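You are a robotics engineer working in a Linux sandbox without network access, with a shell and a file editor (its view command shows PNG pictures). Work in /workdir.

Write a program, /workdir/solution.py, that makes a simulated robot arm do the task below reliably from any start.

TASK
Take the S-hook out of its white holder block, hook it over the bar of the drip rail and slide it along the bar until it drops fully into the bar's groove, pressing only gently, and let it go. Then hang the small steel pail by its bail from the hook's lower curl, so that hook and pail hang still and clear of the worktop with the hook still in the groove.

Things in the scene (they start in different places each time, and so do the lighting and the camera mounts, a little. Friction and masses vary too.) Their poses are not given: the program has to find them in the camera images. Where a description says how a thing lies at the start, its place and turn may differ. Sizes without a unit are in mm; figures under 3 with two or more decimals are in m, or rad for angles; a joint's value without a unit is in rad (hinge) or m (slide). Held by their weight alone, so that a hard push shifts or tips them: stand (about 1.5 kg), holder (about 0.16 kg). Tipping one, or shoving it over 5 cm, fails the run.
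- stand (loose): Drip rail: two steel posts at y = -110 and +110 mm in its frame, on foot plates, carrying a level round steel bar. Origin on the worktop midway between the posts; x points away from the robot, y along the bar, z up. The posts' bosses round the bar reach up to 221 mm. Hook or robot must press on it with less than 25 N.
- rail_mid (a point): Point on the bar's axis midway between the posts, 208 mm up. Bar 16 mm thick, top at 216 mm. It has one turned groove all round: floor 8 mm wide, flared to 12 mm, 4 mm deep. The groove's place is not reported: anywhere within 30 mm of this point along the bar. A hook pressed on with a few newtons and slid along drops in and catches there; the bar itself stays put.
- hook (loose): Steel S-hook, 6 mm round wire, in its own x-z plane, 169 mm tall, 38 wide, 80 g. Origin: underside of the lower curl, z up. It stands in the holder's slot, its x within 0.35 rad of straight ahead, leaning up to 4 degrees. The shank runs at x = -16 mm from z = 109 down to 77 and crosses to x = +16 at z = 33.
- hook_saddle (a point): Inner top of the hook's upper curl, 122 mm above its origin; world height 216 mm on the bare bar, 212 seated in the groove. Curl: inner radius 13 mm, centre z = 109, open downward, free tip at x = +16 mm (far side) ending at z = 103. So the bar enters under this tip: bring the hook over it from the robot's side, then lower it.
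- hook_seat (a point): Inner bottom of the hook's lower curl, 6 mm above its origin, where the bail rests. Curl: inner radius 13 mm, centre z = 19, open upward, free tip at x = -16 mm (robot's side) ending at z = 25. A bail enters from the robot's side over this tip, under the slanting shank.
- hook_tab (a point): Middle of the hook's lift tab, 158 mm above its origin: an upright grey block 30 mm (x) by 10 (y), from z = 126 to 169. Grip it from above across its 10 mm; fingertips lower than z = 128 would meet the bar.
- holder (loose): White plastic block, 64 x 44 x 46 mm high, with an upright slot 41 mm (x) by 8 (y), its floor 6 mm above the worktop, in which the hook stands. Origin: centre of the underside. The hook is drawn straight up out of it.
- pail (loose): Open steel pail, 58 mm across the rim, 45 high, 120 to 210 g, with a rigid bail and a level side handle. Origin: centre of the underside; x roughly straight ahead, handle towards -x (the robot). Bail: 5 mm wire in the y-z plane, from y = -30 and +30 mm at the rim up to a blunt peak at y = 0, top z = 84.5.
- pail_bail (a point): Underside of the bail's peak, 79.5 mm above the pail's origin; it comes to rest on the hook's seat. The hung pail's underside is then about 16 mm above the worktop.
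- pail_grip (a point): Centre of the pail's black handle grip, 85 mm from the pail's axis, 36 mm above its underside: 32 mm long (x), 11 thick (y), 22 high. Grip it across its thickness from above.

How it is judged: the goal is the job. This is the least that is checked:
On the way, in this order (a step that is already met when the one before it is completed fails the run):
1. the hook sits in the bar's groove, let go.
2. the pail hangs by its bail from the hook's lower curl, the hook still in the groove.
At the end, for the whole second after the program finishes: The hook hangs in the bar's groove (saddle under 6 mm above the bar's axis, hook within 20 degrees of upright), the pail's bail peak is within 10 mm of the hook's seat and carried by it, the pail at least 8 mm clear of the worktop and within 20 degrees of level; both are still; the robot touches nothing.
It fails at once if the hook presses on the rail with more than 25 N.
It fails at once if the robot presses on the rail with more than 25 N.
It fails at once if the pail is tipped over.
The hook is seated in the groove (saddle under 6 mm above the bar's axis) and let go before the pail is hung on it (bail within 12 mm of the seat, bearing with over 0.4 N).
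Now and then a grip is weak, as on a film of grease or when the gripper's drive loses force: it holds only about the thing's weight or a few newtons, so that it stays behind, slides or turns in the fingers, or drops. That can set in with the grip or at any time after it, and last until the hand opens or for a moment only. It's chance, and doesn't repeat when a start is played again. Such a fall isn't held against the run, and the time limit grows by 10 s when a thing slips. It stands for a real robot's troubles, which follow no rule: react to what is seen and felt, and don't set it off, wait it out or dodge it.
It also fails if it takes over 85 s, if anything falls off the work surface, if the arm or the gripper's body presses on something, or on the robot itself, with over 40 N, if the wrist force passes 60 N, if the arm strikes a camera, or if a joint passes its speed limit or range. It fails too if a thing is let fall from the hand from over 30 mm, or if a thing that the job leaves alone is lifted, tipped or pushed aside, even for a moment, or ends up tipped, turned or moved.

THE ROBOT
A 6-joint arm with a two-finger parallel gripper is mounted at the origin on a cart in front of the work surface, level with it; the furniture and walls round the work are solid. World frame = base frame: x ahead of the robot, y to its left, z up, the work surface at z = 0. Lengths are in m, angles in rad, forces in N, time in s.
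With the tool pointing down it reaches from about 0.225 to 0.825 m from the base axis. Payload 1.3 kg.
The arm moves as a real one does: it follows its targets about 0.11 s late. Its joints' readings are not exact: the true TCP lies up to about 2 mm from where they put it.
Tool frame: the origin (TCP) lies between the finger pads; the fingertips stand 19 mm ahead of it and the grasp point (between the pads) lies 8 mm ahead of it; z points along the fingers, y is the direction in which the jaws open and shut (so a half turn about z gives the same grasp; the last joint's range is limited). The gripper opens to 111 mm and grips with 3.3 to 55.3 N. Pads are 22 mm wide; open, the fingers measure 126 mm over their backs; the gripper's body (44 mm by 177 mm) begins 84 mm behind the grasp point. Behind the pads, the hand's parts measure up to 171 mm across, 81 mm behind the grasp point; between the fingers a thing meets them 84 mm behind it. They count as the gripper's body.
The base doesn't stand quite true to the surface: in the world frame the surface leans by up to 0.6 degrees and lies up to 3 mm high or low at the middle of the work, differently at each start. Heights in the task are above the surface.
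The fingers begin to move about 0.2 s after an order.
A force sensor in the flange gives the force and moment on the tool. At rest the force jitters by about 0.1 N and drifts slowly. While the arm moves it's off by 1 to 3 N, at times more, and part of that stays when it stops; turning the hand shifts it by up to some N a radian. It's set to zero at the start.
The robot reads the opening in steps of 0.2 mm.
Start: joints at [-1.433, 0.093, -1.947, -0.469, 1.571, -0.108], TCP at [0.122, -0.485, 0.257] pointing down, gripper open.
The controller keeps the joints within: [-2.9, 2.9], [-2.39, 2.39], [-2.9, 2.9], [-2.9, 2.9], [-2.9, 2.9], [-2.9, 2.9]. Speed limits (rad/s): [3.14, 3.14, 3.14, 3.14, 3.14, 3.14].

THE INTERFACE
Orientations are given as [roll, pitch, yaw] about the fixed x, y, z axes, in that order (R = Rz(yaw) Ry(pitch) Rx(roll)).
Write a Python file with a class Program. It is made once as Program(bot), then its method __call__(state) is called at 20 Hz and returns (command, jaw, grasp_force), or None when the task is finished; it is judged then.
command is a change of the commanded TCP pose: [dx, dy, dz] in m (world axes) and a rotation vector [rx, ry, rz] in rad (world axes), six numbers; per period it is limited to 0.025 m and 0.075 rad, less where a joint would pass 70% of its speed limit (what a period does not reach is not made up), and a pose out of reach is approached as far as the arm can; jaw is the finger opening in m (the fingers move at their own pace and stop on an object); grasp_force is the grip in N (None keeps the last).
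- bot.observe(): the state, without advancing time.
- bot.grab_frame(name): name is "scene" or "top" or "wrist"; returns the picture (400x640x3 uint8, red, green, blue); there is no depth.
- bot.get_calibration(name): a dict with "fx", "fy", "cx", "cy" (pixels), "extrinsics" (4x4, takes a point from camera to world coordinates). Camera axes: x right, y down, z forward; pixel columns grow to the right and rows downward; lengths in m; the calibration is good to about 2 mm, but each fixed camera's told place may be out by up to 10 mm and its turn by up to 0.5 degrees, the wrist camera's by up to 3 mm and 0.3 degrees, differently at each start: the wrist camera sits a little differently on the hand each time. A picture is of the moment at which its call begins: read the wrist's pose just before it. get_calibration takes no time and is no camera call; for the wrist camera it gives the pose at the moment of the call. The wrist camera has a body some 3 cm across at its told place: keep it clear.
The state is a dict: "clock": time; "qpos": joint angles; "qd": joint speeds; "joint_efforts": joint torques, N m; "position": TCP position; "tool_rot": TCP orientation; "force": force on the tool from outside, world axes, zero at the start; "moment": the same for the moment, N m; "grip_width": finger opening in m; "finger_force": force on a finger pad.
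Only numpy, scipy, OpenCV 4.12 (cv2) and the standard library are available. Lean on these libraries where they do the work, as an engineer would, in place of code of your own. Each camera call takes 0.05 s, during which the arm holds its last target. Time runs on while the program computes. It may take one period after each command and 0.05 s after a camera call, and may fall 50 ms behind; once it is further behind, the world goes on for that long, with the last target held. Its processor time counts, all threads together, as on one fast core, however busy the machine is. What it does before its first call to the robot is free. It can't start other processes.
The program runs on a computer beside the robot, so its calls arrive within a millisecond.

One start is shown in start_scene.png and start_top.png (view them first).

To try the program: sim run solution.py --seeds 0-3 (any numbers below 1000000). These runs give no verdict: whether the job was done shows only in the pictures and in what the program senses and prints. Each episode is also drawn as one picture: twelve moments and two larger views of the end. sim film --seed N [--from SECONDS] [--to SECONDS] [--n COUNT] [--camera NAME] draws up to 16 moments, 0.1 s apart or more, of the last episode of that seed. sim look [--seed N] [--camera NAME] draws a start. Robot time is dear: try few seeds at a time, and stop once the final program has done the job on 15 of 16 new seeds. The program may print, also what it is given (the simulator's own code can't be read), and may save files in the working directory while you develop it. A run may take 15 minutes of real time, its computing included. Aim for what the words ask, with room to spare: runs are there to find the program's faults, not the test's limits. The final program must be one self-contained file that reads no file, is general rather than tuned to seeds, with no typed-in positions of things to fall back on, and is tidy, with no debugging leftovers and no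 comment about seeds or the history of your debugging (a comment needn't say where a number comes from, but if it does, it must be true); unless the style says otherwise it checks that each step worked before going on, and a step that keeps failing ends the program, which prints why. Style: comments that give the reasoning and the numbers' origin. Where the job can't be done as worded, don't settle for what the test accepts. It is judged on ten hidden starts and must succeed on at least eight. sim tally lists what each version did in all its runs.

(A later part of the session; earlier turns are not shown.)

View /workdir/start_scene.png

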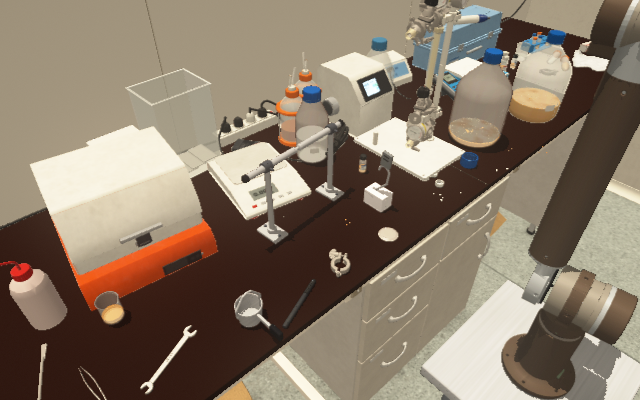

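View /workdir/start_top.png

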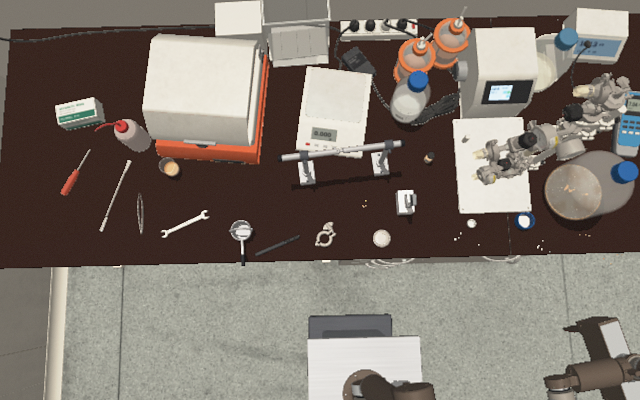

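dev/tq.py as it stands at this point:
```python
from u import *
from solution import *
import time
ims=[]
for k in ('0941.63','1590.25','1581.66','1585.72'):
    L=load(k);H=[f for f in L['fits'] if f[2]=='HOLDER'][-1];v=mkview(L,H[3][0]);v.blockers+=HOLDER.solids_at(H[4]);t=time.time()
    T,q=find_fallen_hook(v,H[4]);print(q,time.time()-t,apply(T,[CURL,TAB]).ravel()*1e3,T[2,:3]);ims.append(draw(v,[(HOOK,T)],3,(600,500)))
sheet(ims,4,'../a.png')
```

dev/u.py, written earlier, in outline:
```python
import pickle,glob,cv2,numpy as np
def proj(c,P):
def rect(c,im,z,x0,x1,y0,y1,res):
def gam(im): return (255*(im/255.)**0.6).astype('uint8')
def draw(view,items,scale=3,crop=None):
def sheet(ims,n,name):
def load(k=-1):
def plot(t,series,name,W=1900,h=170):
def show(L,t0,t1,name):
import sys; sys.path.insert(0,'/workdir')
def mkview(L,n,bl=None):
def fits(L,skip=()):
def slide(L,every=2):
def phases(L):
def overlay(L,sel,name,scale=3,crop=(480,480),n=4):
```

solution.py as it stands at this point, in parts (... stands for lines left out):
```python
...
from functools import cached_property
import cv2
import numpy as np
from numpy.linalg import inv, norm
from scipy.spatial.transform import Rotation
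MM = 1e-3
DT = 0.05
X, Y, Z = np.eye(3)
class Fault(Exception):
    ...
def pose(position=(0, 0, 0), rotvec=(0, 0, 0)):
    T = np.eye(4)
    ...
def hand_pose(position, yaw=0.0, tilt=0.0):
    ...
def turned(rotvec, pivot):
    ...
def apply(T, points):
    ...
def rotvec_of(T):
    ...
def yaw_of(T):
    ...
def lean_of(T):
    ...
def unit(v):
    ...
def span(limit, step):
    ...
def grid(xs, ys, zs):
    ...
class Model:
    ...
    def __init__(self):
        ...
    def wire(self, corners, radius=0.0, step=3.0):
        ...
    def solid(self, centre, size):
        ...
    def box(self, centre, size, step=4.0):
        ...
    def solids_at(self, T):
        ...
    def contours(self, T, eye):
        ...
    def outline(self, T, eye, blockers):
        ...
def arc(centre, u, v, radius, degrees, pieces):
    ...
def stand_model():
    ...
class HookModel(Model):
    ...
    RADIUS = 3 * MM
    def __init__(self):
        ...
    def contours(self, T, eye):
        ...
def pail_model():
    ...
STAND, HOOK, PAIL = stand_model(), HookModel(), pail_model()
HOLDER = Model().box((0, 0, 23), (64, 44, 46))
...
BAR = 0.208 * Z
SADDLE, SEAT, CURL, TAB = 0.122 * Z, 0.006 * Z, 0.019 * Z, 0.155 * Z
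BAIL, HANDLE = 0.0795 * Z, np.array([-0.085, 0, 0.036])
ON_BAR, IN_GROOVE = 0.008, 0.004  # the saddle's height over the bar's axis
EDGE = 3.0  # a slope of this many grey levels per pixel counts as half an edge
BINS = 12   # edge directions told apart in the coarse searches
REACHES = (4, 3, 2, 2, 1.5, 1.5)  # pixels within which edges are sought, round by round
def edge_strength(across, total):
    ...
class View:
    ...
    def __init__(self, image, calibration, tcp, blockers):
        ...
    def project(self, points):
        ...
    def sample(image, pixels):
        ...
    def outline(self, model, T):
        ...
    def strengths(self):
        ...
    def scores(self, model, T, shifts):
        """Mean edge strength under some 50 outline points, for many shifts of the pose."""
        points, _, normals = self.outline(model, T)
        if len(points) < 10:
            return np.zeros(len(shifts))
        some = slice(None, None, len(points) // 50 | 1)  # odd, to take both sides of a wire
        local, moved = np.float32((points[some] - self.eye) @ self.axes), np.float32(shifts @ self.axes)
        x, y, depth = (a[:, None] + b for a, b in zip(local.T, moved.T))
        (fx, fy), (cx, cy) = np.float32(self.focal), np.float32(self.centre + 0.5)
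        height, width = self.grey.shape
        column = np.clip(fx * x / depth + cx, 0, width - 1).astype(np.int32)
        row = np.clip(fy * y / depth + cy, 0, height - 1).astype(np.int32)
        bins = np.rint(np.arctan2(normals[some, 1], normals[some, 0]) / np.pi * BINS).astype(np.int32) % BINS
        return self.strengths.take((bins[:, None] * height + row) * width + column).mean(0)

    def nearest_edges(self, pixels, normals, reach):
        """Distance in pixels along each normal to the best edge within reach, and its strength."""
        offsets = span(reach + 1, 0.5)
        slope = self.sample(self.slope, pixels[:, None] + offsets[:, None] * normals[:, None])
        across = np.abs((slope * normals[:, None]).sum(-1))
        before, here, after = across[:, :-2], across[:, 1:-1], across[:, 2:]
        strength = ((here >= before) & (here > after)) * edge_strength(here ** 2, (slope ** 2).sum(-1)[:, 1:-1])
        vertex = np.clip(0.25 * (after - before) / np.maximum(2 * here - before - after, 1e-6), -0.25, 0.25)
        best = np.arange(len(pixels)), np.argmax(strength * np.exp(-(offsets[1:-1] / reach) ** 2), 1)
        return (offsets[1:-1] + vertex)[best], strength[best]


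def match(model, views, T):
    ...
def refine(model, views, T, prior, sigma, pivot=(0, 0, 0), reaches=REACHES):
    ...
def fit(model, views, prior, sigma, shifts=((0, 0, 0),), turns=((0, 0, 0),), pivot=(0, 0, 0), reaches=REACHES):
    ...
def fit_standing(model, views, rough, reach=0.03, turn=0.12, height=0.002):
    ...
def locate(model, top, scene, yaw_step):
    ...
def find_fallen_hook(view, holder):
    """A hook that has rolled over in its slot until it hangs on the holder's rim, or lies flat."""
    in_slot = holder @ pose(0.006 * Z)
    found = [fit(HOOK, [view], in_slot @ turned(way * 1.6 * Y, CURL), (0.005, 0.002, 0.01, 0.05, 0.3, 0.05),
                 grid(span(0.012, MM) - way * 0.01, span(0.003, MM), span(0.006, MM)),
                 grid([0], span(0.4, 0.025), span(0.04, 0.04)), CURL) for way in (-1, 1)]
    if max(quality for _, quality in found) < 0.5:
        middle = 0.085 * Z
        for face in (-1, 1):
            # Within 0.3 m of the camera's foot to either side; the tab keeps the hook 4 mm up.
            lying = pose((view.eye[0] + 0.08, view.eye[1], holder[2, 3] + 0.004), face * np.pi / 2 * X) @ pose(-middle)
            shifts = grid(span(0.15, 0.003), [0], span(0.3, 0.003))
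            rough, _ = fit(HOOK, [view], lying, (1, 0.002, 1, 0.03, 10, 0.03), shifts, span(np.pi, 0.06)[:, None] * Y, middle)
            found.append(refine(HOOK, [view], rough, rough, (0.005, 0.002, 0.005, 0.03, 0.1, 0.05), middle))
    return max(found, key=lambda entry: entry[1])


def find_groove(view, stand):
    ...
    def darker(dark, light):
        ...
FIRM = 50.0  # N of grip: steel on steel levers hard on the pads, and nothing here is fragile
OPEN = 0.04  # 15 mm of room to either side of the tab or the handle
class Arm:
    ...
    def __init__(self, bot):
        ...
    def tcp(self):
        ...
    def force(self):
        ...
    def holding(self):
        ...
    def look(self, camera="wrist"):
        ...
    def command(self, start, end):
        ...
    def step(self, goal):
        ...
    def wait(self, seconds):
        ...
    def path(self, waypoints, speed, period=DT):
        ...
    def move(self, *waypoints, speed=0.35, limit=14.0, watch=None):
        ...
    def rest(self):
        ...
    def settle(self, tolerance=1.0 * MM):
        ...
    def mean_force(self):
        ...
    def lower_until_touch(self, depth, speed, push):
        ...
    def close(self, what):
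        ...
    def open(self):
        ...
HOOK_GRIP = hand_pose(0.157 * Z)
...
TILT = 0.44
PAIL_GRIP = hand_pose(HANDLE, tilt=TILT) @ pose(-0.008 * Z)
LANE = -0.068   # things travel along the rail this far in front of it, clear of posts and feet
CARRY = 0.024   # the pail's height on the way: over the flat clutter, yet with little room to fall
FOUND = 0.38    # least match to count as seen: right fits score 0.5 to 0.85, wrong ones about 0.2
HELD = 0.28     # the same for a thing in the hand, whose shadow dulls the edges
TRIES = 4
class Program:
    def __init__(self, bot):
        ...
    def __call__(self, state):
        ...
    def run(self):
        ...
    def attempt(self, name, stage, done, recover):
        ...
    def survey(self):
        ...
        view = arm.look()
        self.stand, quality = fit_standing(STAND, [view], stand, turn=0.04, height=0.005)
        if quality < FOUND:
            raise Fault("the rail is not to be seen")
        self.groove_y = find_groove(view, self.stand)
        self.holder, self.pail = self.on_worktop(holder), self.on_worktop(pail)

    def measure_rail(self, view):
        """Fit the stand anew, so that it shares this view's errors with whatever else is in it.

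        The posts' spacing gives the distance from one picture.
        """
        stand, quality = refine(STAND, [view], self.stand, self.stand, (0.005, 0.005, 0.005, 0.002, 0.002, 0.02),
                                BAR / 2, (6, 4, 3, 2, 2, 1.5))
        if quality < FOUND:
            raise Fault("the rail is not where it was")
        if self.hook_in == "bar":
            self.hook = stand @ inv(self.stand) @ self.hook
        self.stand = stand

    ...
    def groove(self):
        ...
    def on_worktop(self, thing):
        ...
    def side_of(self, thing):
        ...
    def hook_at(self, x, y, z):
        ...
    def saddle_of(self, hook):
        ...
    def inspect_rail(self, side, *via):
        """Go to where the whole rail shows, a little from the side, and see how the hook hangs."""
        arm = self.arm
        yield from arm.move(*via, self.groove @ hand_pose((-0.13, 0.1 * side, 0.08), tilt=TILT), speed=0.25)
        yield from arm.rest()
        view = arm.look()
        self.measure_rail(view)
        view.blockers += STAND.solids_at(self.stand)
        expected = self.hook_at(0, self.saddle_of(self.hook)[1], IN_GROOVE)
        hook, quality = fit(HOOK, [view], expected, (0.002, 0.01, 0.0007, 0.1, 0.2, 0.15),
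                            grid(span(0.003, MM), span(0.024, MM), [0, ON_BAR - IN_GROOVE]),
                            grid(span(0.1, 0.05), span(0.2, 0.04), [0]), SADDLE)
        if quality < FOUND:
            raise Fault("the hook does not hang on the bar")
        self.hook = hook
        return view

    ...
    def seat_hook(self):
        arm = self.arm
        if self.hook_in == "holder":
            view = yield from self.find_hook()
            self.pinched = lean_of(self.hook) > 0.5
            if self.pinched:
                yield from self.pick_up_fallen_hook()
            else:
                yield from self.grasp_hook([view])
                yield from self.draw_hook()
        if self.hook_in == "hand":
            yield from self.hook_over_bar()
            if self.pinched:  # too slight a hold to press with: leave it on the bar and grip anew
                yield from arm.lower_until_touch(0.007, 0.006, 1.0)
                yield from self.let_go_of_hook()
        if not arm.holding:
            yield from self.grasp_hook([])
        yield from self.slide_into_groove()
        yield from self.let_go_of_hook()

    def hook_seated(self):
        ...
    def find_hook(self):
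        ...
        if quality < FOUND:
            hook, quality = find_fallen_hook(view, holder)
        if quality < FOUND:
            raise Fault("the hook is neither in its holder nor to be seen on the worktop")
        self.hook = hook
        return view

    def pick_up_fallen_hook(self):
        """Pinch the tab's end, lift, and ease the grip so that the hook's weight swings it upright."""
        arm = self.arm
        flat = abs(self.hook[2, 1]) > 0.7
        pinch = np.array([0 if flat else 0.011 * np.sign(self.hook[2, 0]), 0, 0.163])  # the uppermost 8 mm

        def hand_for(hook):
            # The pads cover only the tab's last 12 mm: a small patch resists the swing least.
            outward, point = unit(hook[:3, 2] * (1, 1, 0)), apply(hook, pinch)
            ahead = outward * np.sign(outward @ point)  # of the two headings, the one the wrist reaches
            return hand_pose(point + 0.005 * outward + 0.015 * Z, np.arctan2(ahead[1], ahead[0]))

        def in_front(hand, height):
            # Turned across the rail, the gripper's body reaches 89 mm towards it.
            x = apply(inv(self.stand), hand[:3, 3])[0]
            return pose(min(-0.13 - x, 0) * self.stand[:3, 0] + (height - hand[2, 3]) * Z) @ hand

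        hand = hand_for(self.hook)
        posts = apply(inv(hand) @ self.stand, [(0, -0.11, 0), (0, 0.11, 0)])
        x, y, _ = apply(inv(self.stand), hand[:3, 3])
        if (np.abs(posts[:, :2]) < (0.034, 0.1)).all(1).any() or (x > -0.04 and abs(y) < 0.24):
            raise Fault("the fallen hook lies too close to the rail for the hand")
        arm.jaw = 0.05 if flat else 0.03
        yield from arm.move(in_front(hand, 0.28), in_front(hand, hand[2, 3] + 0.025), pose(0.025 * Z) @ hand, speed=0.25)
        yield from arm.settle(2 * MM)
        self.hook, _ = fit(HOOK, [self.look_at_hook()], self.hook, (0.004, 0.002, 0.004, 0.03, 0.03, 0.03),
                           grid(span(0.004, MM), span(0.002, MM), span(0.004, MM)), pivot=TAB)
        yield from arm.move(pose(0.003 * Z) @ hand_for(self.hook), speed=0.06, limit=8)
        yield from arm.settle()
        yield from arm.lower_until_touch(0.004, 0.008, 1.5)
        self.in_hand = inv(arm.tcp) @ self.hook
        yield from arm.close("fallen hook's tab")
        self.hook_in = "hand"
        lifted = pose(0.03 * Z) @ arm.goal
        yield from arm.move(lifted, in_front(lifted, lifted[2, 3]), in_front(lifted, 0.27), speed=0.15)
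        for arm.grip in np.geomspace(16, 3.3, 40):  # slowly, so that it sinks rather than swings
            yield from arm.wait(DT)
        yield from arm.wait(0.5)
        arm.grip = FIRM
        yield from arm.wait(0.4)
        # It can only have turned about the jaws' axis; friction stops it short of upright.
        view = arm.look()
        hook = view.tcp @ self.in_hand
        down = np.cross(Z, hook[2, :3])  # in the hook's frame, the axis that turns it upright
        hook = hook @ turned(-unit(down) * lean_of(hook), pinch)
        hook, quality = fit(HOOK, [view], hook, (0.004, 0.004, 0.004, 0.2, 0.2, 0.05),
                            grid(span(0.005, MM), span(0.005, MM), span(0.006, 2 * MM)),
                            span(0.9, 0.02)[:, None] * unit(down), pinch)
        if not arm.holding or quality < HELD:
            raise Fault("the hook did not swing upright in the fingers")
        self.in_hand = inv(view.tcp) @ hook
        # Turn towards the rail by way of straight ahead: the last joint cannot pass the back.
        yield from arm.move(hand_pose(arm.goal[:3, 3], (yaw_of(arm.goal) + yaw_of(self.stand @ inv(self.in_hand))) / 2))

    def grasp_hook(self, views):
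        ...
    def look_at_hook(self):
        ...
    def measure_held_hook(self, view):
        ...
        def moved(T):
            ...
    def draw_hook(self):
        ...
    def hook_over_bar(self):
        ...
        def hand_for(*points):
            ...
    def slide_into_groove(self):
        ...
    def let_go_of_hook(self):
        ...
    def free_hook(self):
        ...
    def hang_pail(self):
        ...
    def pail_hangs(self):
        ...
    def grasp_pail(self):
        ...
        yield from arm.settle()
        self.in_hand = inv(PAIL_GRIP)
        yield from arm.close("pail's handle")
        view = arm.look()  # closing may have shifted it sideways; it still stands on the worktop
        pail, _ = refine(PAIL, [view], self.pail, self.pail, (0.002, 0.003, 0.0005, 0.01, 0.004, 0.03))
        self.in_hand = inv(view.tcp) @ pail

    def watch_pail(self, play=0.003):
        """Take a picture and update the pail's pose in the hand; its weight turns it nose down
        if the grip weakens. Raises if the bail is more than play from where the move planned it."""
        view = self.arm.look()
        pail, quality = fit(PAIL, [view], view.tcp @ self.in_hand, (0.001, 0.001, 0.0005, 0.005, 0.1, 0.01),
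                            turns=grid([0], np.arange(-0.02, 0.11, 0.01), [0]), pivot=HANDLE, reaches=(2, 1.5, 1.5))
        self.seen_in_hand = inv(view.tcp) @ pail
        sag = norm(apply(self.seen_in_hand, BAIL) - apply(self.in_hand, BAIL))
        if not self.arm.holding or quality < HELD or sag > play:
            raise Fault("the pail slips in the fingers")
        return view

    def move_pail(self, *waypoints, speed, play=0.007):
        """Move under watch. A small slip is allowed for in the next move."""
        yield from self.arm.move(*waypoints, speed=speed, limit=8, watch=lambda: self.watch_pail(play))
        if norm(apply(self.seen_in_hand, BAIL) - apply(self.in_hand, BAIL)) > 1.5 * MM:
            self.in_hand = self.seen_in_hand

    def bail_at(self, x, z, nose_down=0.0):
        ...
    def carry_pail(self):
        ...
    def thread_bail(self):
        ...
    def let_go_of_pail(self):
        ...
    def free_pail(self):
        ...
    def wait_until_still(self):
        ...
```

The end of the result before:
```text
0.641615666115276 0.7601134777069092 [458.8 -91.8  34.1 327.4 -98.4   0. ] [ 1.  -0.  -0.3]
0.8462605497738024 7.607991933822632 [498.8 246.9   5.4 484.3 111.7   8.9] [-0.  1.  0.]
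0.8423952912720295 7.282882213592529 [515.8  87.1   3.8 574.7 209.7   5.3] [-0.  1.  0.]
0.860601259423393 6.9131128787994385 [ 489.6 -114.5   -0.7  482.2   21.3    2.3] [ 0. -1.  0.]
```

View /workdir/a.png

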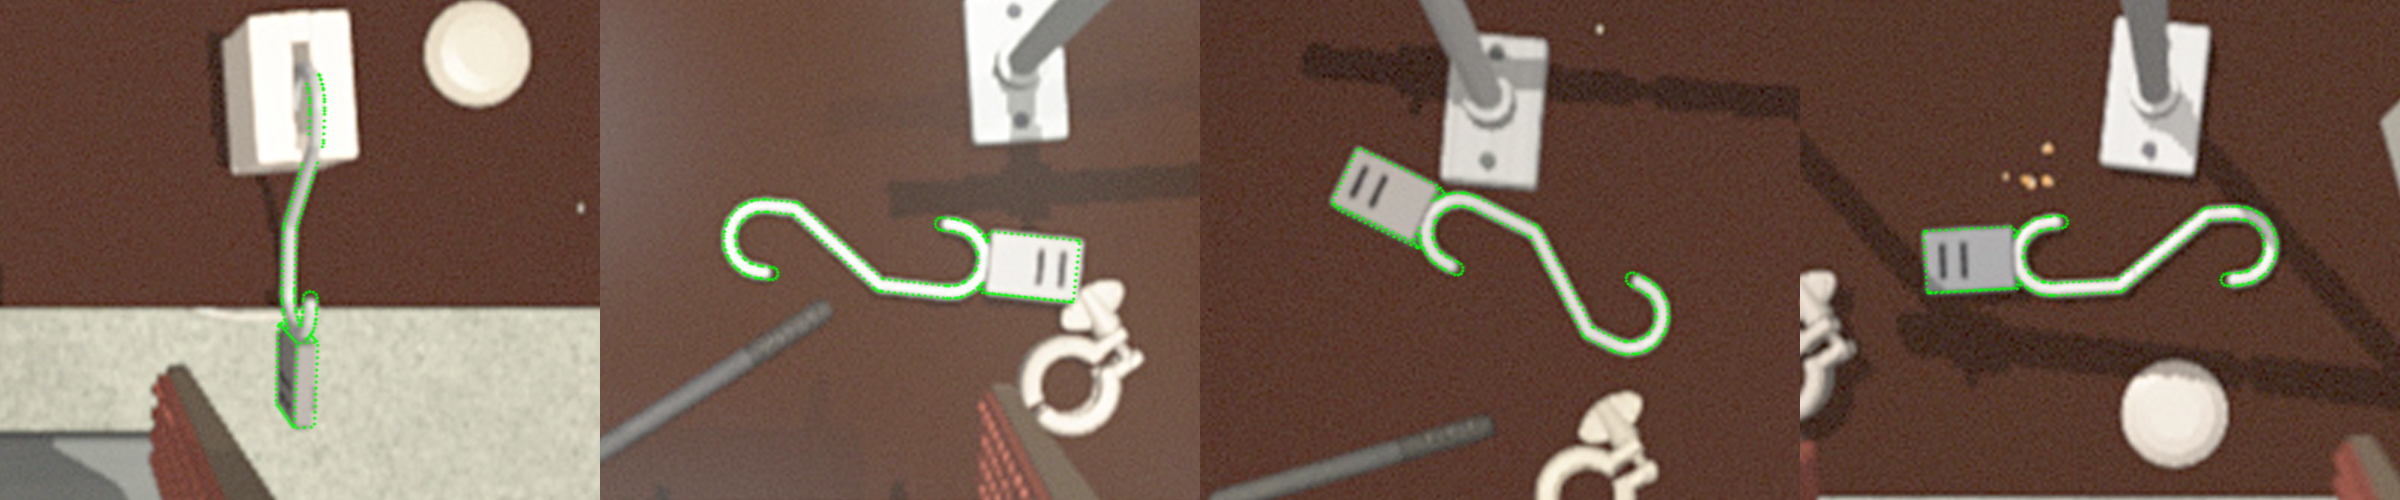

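```bash
cd /workdir; python3 - <<'E'
s=open('solution.py').read()
def rep(a,b):
    global s
    assert s.count(a)==1,(s.count(a),a)
    s=s.replace(a,b)
def between(a,b,new):
    global s
    i=s.index(a);j=s.index(b,i) if b else len(s)
    s=s[:i]+new+s[j:]
between("        local, moved = np.float32((points[some]","    def nearest_edges",'''        local = np.float32((points[some] - self.eye) @ self.axes)
        bins = np.rint(np.arctan2(normals[some, 1], normals[some, 0]) / np.pi * BINS).astype(np.int32) % BINS
        (fx, fy), (cx, cy) = np.float32(self.focal), np.float32(self.centre + 0.5)
        height, width = self.grey.shape
        scores = []
        for moved in np.array_split(np.float32(shifts @ self.axes), len(shifts) // 1000 + 1):  # cache-sized lots
            x, y, depth = (a[:, None] + b for a, b in zip(local.T, moved.T.copy()))
            column = np.clip(fx * x / depth + cx, 0, width - 1).astype(np.int32)
            row = np.clip(fy * y / depth + cy, 0, height - 1).astype(np.int32)
            scores.append(self.strengths.take((bins[:, None] * height + row) * width + column).mean(0))
        return np.concatenate(scores)

''')
rep("turned(-unit(down) * lean_of(hook), pinch)","turned(axis * lean_of(hook), pinch)")
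rep("        down = np.cross(Z, hook[2, :3])  # in the hook's frame, the axis that turns it upright","        axis = unit(np.cross(Z, hook[2, :3]))  # in the hook's frame")
rep("[:, None] * unit(down), pinch)","[:, None] * axis, pinch)")
rep("self.pick_up_fallen_hook()","self.pick_up_fallen_hook(view)")
rep("def pick_up_fallen_hook(self):","def pick_up_fallen_hook(self, view):")
rep("fit(HOOK, [self.look_at_hook()], self.hook, (0.004, 0.002, 0.004, 0.03, 0.03, 0.03),\n                           grid(span(0.004, MM), span(0.002, MM), span(0.004, MM)), pivot=TAB)","fit(HOOK, [view, self.look_at_hook()], self.hook, (0.005, 0.004, 0.005, 0.03, 0.05, 0.03),\n                           grid(span(0.008, MM), span(0.004, MM), span(0.005, MM)), pivot=TAB)")
rep("shifts = grid(span(0.15, 0.003), [0], span(0.3, 0.003))","shifts = grid(span(0.13, 0.0035), [0], span(0.3, 0.0035))")
open('solution.py','w').write(s)
E
cd dev;OMP_NUM_THREADS=1 python3 tq.py; cd ..; . dev/t.sh;  t drop 11 "('hook_over_bar',0.6,0.04,3.3,0.4)"; t slotdrop 10 "('draw_hook',0.5,0.013,3.3,0.5)"; cd dev; python3 -c "
from u import *
for k in (-2,-1):
  L=load(k);phases(L);fits(L,('watch_pail','measure_rail'));overlay(L,lambda f:f[2]=='HOOK' and f[0]>13,'../a.png' if k==-2 else '../b.png',n=5,crop=(384,440),scale=2)"
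```

View /workdir/a.png

View /workdir/b.png

```text
0.641615666115276 0.6834104061126709 [458.8 -91.8  34.1 327.4 -98.4   0. ] [ 1.  -0.  -0.3]
0.8467015958025345 3.767709255218506 [498.8 246.9   5.4 484.3 111.7   8.9] [-0.  1.  0.]
0.8422651399188937 3.855820894241333 [515.7  87.1   3.9 574.7 209.7   5.3] [-0.  1.  0.]
0.8606084940989681 3.9378061294555664 [ 489.6 -114.5   -0.7  482.2   21.3    2.3] [ 0. -1.  0.]
[drop] seed 11: ran (25.68 s, 2.93 s of it while the program computed)
[drop]   peaks (forces smoothed over 0.04 s; joint_speed as a share of its limit): {'wrist_N': 10.6, 'joint_speed': 0.4}
[drop]   printed:
[drop]     tamper at 10.1583
[drop]     At 11.4 s, trying to seat the hook: the hook has slipped out of the fingers.
[drop]     At 23.2 s, trying to seat the hook: met 12 N on the way.
[drop]     At 23.6 s, trying to seat the hook: the hook lies too far across the hand to be hung.
[drop]     At 24.0 s, trying to seat the hook: the hook lies too far across the hand to be hung.
[drop]     Stopped: could not seat the hook in 4 tries.
[drop]     log 1814.69
[drop] seed 11 drawn, picture: /workdir/pics/film_52_11.png
[slotdrop] seed 10: ran (29.31 s, 1.11 s of it while the program computed)
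[slotdrop]   peaks (forces smoothed over 0.04 s; joint_speed as a share of its limit): {'wrist_N': 2.65, 'joint_speed': 0.51}
[slotdrop]   printed:
[slotdrop]     tamper at 8.4833
[slotdrop]     At 8.8 s, trying to seat the hook: the hook slides in the fingers.
[slotdrop]     At 24.9 s, trying to seat the hook: the hook is not to be seen in the hand.
[slotdrop]     At 26.2 s, trying to seat the hook: the hook is not to be seen in the hand.
[slotdrop]     At 27.4 s, trying to seat the hook: the hook is not to be seen in the hand.
[slotdrop]     Stopped: could not seat the hook in 4 tries.
[slotdrop]     log 1894.61
[slotdrop] seed 10 drawn, picture: /workdir/pics/film_53_10.png
0.0 survey | 3.7 find_hook | 4.7 grasp_hook | 8.0 draw_hook | 9.6 hook_over_bar | 11.4 free_hook | 12.4 find_hook | 13.5 pick_up_fallen_hook | 23.2 free_hook | 24.4 
  3.7 survey               STAND  [2]            q=0.82 [573.   34.3  -3.   -0.1  -0.2  -6.7]
  4.7 find_hook            HOLDER [3]            q=0.86 [ 529.6 -213.3   -2.9   -0.2   -0.3   16.8]
  4.7 find_hook            HOOK   [3]            q=0.73 [ -24.7 -234.   -80.4    0.9   -5.7   23. ]
  6.3 grasp_hook           HOOK   [3, 4]         q=0.72 [ -24.4 -234.4  -81.     0.7   -5.4   22.5]
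  8.0 grasp_hook           HOOK   [5]            q=0.76 [ -23.3 -234.6  -80.7    1.    -6.    21.9]
  8.8 measure_held_hook    HOOK   [6]            q=0.74 [ 0.9 -1.  -0.   0.  -0.5 -0. ]
  8.8 measure_held_hook    HOOK   [6]            q=0.76 [ 0.  -0.9 -0.5  0.  -0.1 -0. ]
 13.5 find_hook            HOLDER [8]            q=0.90 [ 525.6 -213.5   -3.3   -0.2   -0.2   16. ]
 13.5 find_hook            HOOK   [8]            q=0.18 [ -40.3 -232.4  -82.3   -1.6  -11.6   22.9]
 13.5 find_fallen_hook     HOOK   [8]            q=0.12 [-115.6 -282.7 -150.4   18.   -72.3   23.3]
 13.5 find_fallen_hook     HOOK   [8]            q=0.13 [  80.2 -196.4 -135.4  -10.4   64.3   18.8]
 13.5 find_fallen_hook     HOOK   [8]            q=0.85 [ -76.4  -53.6 -202.5  -89.3   -5.     5.6]
 13.5 find_fallen_hook     HOOK   [8]            q=0.85 [ -76.4  -53.7 -201.7  -88.8   -4.7    5.9]
 13.5 find_fallen_hook     HOOK   [8]            q=0.52 [ -76.   -52.  -210.1   -5.8 -129.8 -107.8]
 13.5 find_fallen_hook     HOOK   [8]            q=0.58 [ -75.9  -53.  -207.9   -3.9 -129.5 -110.1]
 19.5 pick_up_fallen_hook  HOOK   [8, 9]         q=0.57 [ -73.8  -53.8 -202.8  -88.6   -3.6    4.7]
0.0 survey | 3.9 find_hook | 4.8 grasp_hook | 8.0 draw_hook | 8.8 free_hook | 11.4 find_hook | 12.6 pick_up_fallen_hook | 23.2 hook_over_bar | 24.9 free_hook | 25.5 hook_over_bar | 26.2 free_hook | 26.8 hook_over_bar | 27.4 free_hook | 28.0 
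  3.9 survey               STAND  [2]            q=0.77 [604.8  42.4  -0.2   0.1   0.3  -4.9]
  4.8 find_hook            HOLDER [3]            q=0.73 [472.1 -90.1  -0.1   0.2   0.3   3.8]
  4.8 find_hook            HOOK   [3]            q=0.66 [-131.4 -144.8  -80.8    0.9   -5.6    8.6]
  6.4 grasp_hook           HOOK   [3, 4]         q=0.67 [-131.3 -145.1  -81.1    0.9   -5.4    8.2]
  8.0 grasp_hook           HOOK   [5]            q=0.60 [-131.8 -144.1  -80.8    0.9   -5.5    7.9]
  8.8 measure_held_hook    HOOK   [6]            q=0.29 [-2.3  1.5  0.1 -0.   0.6  0.2]
  8.8 measure_held_hook    HOOK   [6]            q=0.56 [ -3.6   2.1 -19.2   0.1  -1.    0. ]
 12.6 find_hook            HOLDER [7]            q=0.74 [465.6 -87.1  -0.1   0.2   0.3   4.4]
 12.6 find_hook            HOOK   [7]            q=0.20 [-150.2 -137.9  -82.6   -2.4  -12.1    9.8]
 12.6 find_fallen_hook     HOOK   [7]            q=0.69 [-230.3 -160.4 -210.9    3.2 -109.6    9.2]
 12.6 find_fallen_hook     HOOK   [7]            q=0.23 [ -19.7 -123.4 -175.7   -8.7   85.6    5. ]
 15.6 pick_up_fallen_hook  HOOK   [7, 8]         q=0.61 [-232.  -155.7 -196.7    2.8 -108.6    8.6]
 22.6 pick_up_fallen_hook  HOOK   [9]            q=0.28 [-286.2 -167.9    5.8    2.5    1.    12.2]
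 24.9 measure_held_hook    HOOK   [10]           q=0.25 [ -9.8  -0.4 -20.2   2.8   1.2   4.4]
 24.9 measure_held_hook    HOOK   [10]           q=0.30 [-13.2  -0.  -27.9   2.8   0.6   4.4]
 26.2 measure_held_hook    HOOK   [11]           q=0.24 [ -9.8  -0.5 -20.2   2.8   1.1   4.3]
 26.2 measure_held_hook    HOOK   [11]           q=0.30 [-13.9  -0.2 -25.2   2.8   0.9   4.4]
 27.4 measure_held_hook    HOOK   [12]           q=0.26 [ -9.8  -0.5 -20.2   2.8   1.1   4.4]
 27.4 measure_held_hook    HOOK   [12]           q=0.31 [-14.3  -0.3 -24.    2.8   1.1   4.4]
```

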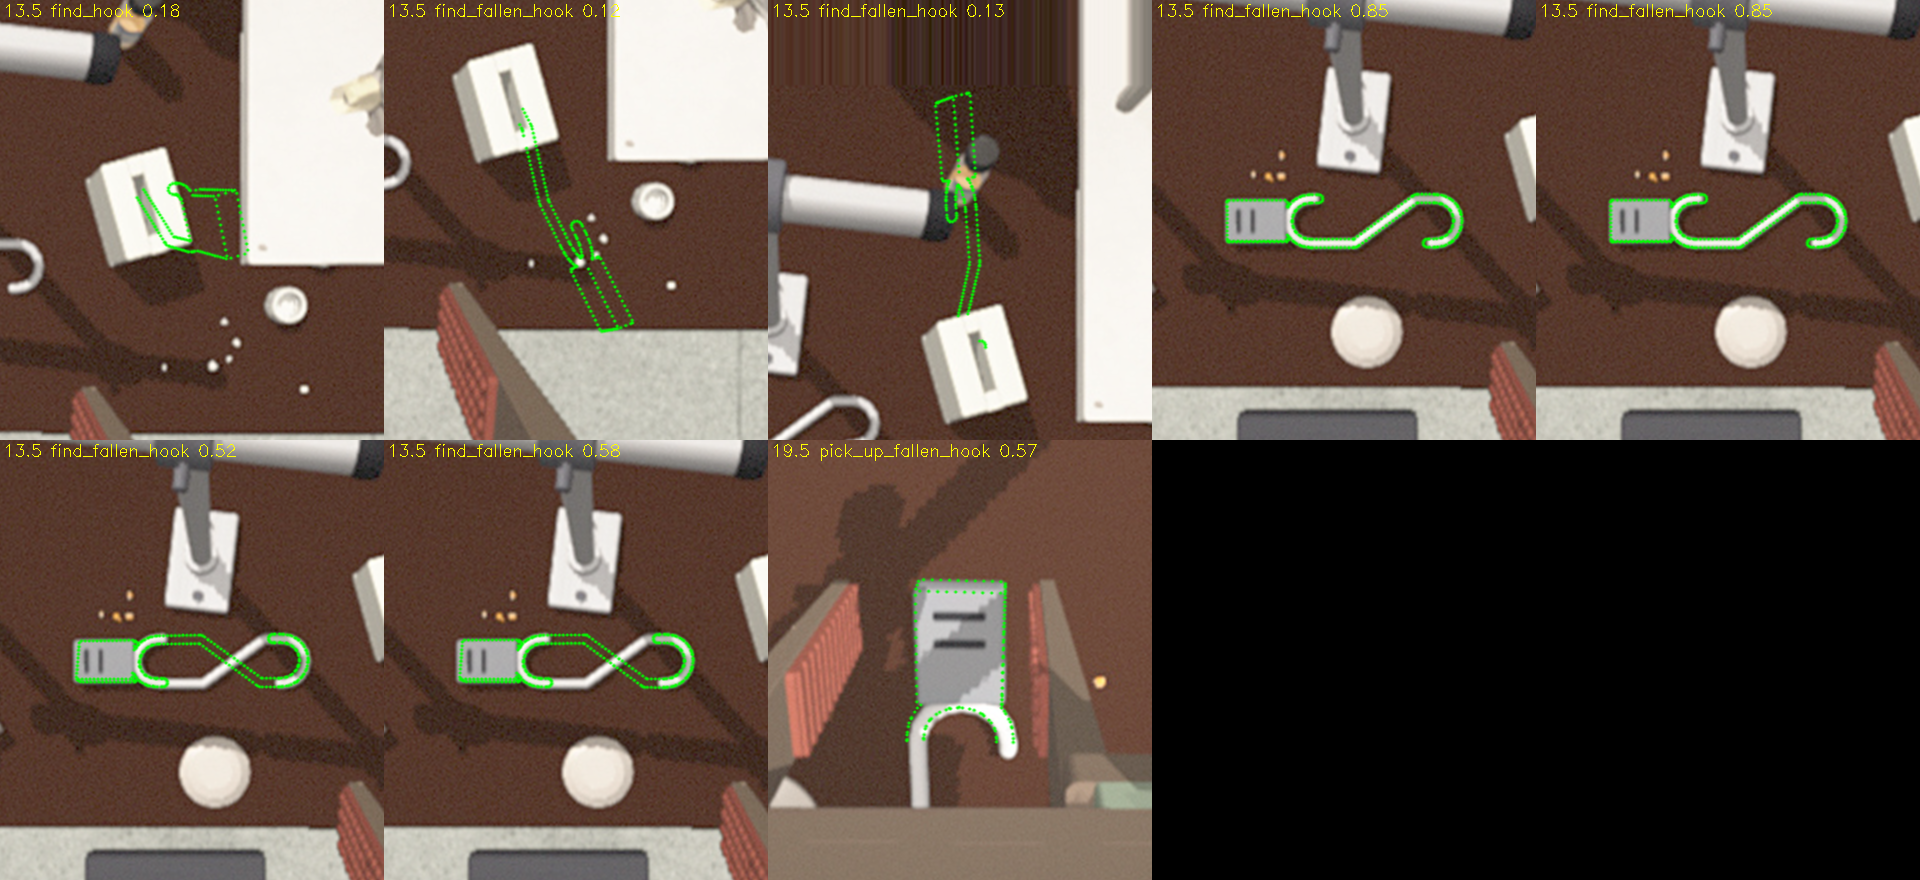

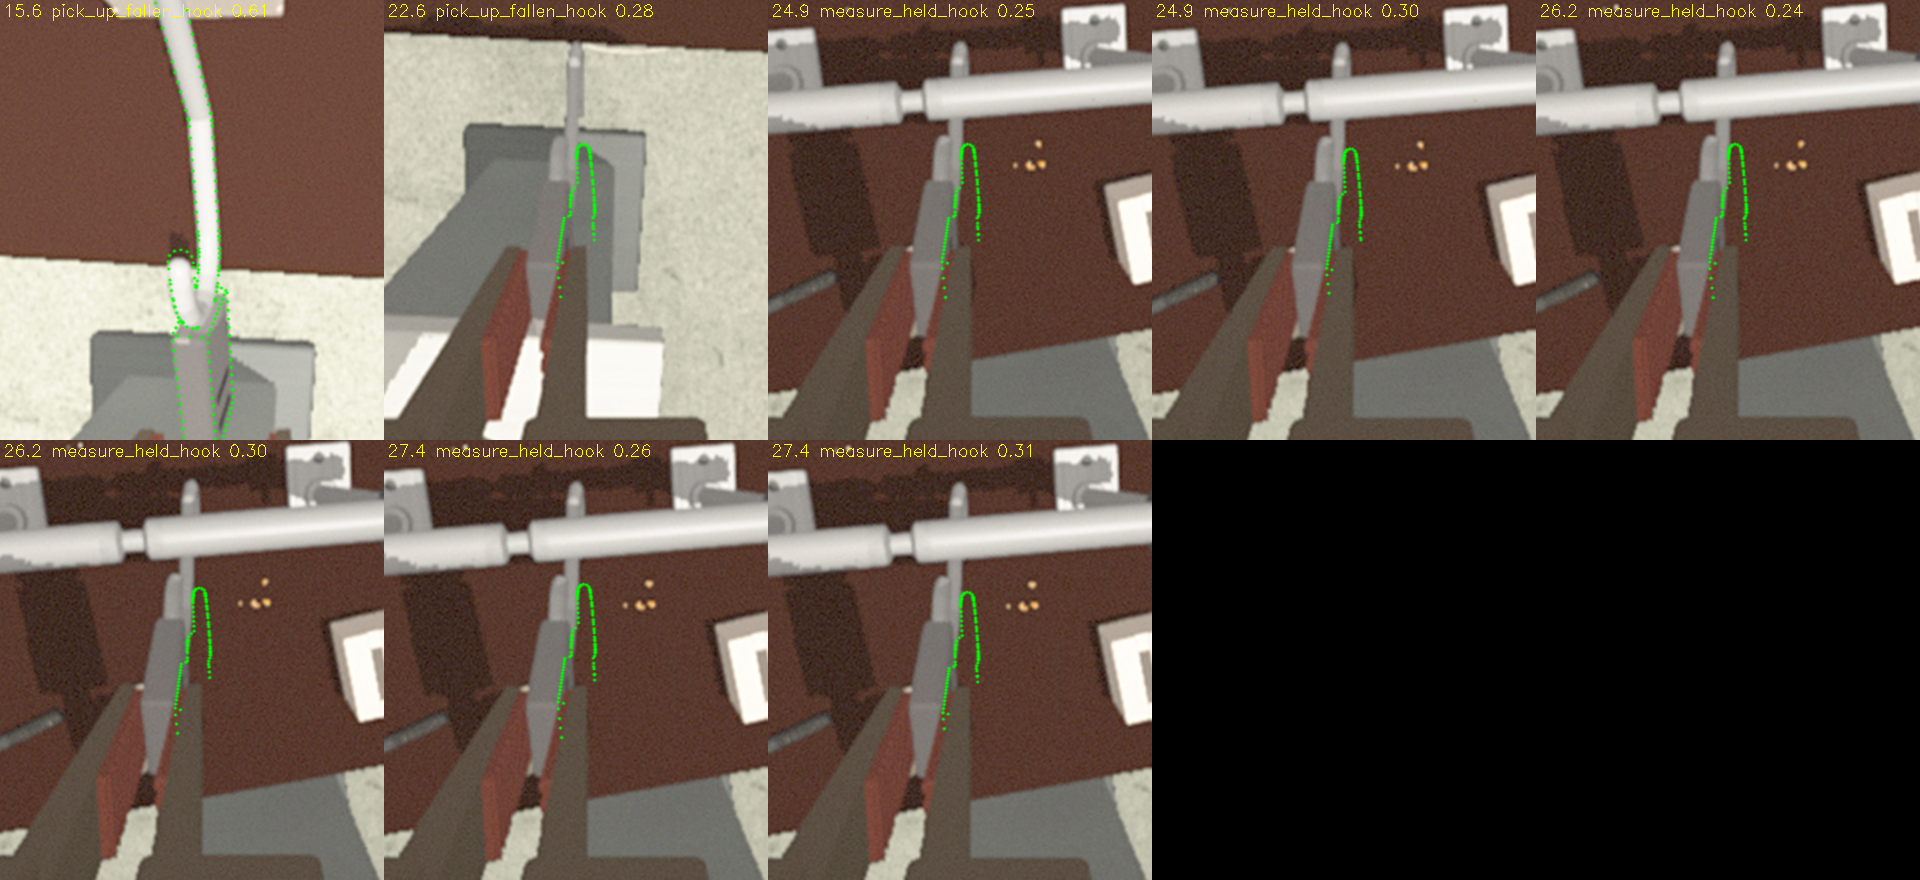

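```bash
cd /workdir/dev; python3 -c "
from u import *
L=load('1814.69');show(L,16,24.5,'../a.png')
for s in L['steps'][::2]:
  if 20.3<s[0]['clock']<23.6: print(round(s[0]['clock'],2),s[3][-1],s[2][:3,3]*1e3,s[0]['position']*1e3,s[0]['force'],round(s[0]['grip_width']*1e3,1),s[0]['qpos'])
"
```

View /workdir/pics/film_52_11.png

```text
20.33 step [492.4  14.9  20.4] [492.4  13.5  21. ] [1.1 3.6 0.1] 50.1 [-0.1  0.6 -2.2 -1.3  1.6 -1.6]
20.43 step [492.4  14.9  20.4] [492.6  13.6  20.6] [1.1 3.5 0.2] 50.1 [-0.1  0.6 -2.2 -1.3  1.6 -1.6]
20.53 step [492.4  14.9  20.4] [492.7  13.6  20.6] [1.1 3.5 0.4] 50.1 [-0.1  0.6 -2.2 -1.3  1.6 -1.6]
20.63 step [492.4  14.9  20.4] [492.7  13.6  20.6] [1.1 3.4 0.3] 50.1 [-0.1  0.6 -2.2 -1.3  1.6 -1.6]
20.73 step [492.4  14.9  20.4] [492.7  13.6  20.7] [0.9 3.3 0.4] 50.1 [-0.1  0.6 -2.2 -1.3  1.6 -1.6]
20.83 step [492.4  14.9  20.4] [492.7  13.6  20.7] [1.1 3.6 0.3] 50.1 [-0.1  0.6 -2.2 -1.3  1.6 -1.6]
20.93 step [492.4  14.9  20.4] [492.7  13.6  20.7] [1.  3.4 0.6] 50.1 [-0.1  0.6 -2.2 -1.3  1.6 -1.6]
21.03 step [492.4  14.9  20.4] [492.7  13.6  20.7] [0.8 3.5 0.6] 50.1 [-0.1  0.6 -2.2 -1.3  1.6 -1.6]
21.13 step [492.4  14.9  20.4] [492.7  13.8  20.6] [0.8 3.5 0.5] 50.1 [-0.1  0.6 -2.2 -1.3  1.6 -1.6]
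21.23 step [492.4  14.9  20.4] [492.7  14.2  20.7] [1.  3.8 0.7] 50.1 [-0.1  0.6 -2.2 -1.3  1.6 -1.6]
21.33 step [492.4  14.9  20.4] [492.7  14.6  20.7] [1.4 3.6 0.4] 50.1 [-0.1  0.6 -2.2 -1.3  1.6 -1.6]
21.43 step [492.4  14.9  19.6] [492.7  14.9  20.6] [1.2 3.5 0.8] 50.1 [-0.1  0.6 -2.2 -1.3  1.6 -1.6]
21.53 step [492.4  14.9  18.8] [492.4  15.1  19.9] [1.  3.4 0.7] 50.1 [-0.1  0.6 -2.2 -1.3  1.6 -1.6]
21.63 step [492.4  14.9  18. ] [492.2  15.3  19. ] [1.  3.7 0.3] 50.1 [-0.1  0.6 -2.2 -1.3  1.6 -1.6]
21.73 step [492.4  14.9  17.2] [492.4  15.4  18.3] [0.8 3.4 0.4] 50.1 [-0.1  0.6 -2.2 -1.3  1.6 -1.6]
21.83 step [492.4  14.9  16.4] [492.5  15.4  17.6] [0.8 3.5 0.5] 50.1 [-0.1  0.6 -2.2 -1.3  1.6 -1.6]
21.93 step [492.4  14.9  16.4] [492.6  15.4  17. ] [0.1 3.8 1.5] 49.9 [-0.1  0.6 -2.2 -1.3  1.6 -1.6]
22.03 step [492.4  14.9  16.4] [492.9  15.4  17. ] [-0.4  4.   2.8] 49.9 [-0.1  0.6 -2.2 -1.3  1.6 -1.6]
22.13 step [492.4  14.9  16.4] [492.9  15.4  17. ] [-0.9  3.9  3.8] 49.9 [-0.1  0.6 -2.2 -1.3  1.6 -1.6]
22.23 step [492.4  14.9  16.4] [492.9  15.4  17. ] [-0.9  3.9  4. ] 49.9 [-0.1  0.6 -2.2 -1.3  1.6 -1.6]
22.33 step [492.4  14.9  16.4] [493.1  15.2  17. ] [0.1 4.  3.9] 40.2 [-0.1  0.6 -2.2 -1.3  1.6 -1.6]
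22.43 step [492.4  14.9  16.4] [493.   15.2  17. ] [0.8 3.7 3.1] 29.3 [-0.1  0.6 -2.2 -1.3  1.6 -1.6]
22.53 step [492.4  14.9  16.6] [493.   15.2  17. ] [0.5 3.7 3.4] 29.3 [-0.1  0.6 -2.2 -1.3  1.6 -1.6]
22.63 step [492.4  14.9  19.6] [493.   15.2  17. ] [0.4 3.8 3.3] 29.3 [-0.1  0.6 -2.2 -1.3  1.6 -1.6]
22.73 step [492.2  14.9  28.6] [493.   15.2  17. ] [2.4 3.5 2.5] 29.3 [-0.1  0.6 -2.2 -1.3  1.6 -1.6]
22.83 step [489.2  15.3  39.5] [489.3  15.3  18.9] [ 1.4  3.2 -2.2] 29.3 [-0.1  0.6 -2.2 -1.2  1.6 -1.6]
22.93 step [480.1  16.3  45.3] [490.1  15.1  31.1] [2.  3.3 0.5] 29.3 [-0.1  0.6 -2.2 -1.2  1.6 -1.6]
23.03 step [466.3  17.9  46.3] [479.4  15.6  34.9] [ 3.1  4.  -9.8] 29.3 [-0.1  0.5 -2.3 -1.2  1.6 -1.6]
23.13 step [465.3  17.2  36.9] [465.3  17.2  36.9] [  2.9   3.9 -11. ] 29.3 [-0.1  0.5 -2.3 -1.2  1.6 -1.6]
23.23 step [465.3  17.2  36.9] [459.   18.9  37.1] [ 1.4  2.6 -7.8] 29.3 [-0.1  0.5 -2.3 -1.2  1.6 -1.6]
23.33 step [465.3  17.2  36.9] [461.4  17.6  37.2] [ 2.8  4.2 -7.2] 29.3 [-0.1  0.5 -2.3 -1.2  1.6 -1.6]
23.43 step [465.3  17.2  36.9] [462.5  17.5  37.2] [ 1.9  4.  -7.5] 29.3 [-0.1  0.5 -2.3 -1.2  1.6 -1.6]
23.53 step [465.3  17.2  36.9] [463.4  17.4  37.1] [ 1.8  4.  -8. ] 29.3 [-0.1  0.5 -2.3 -1.2  1.6 -1.6]
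```

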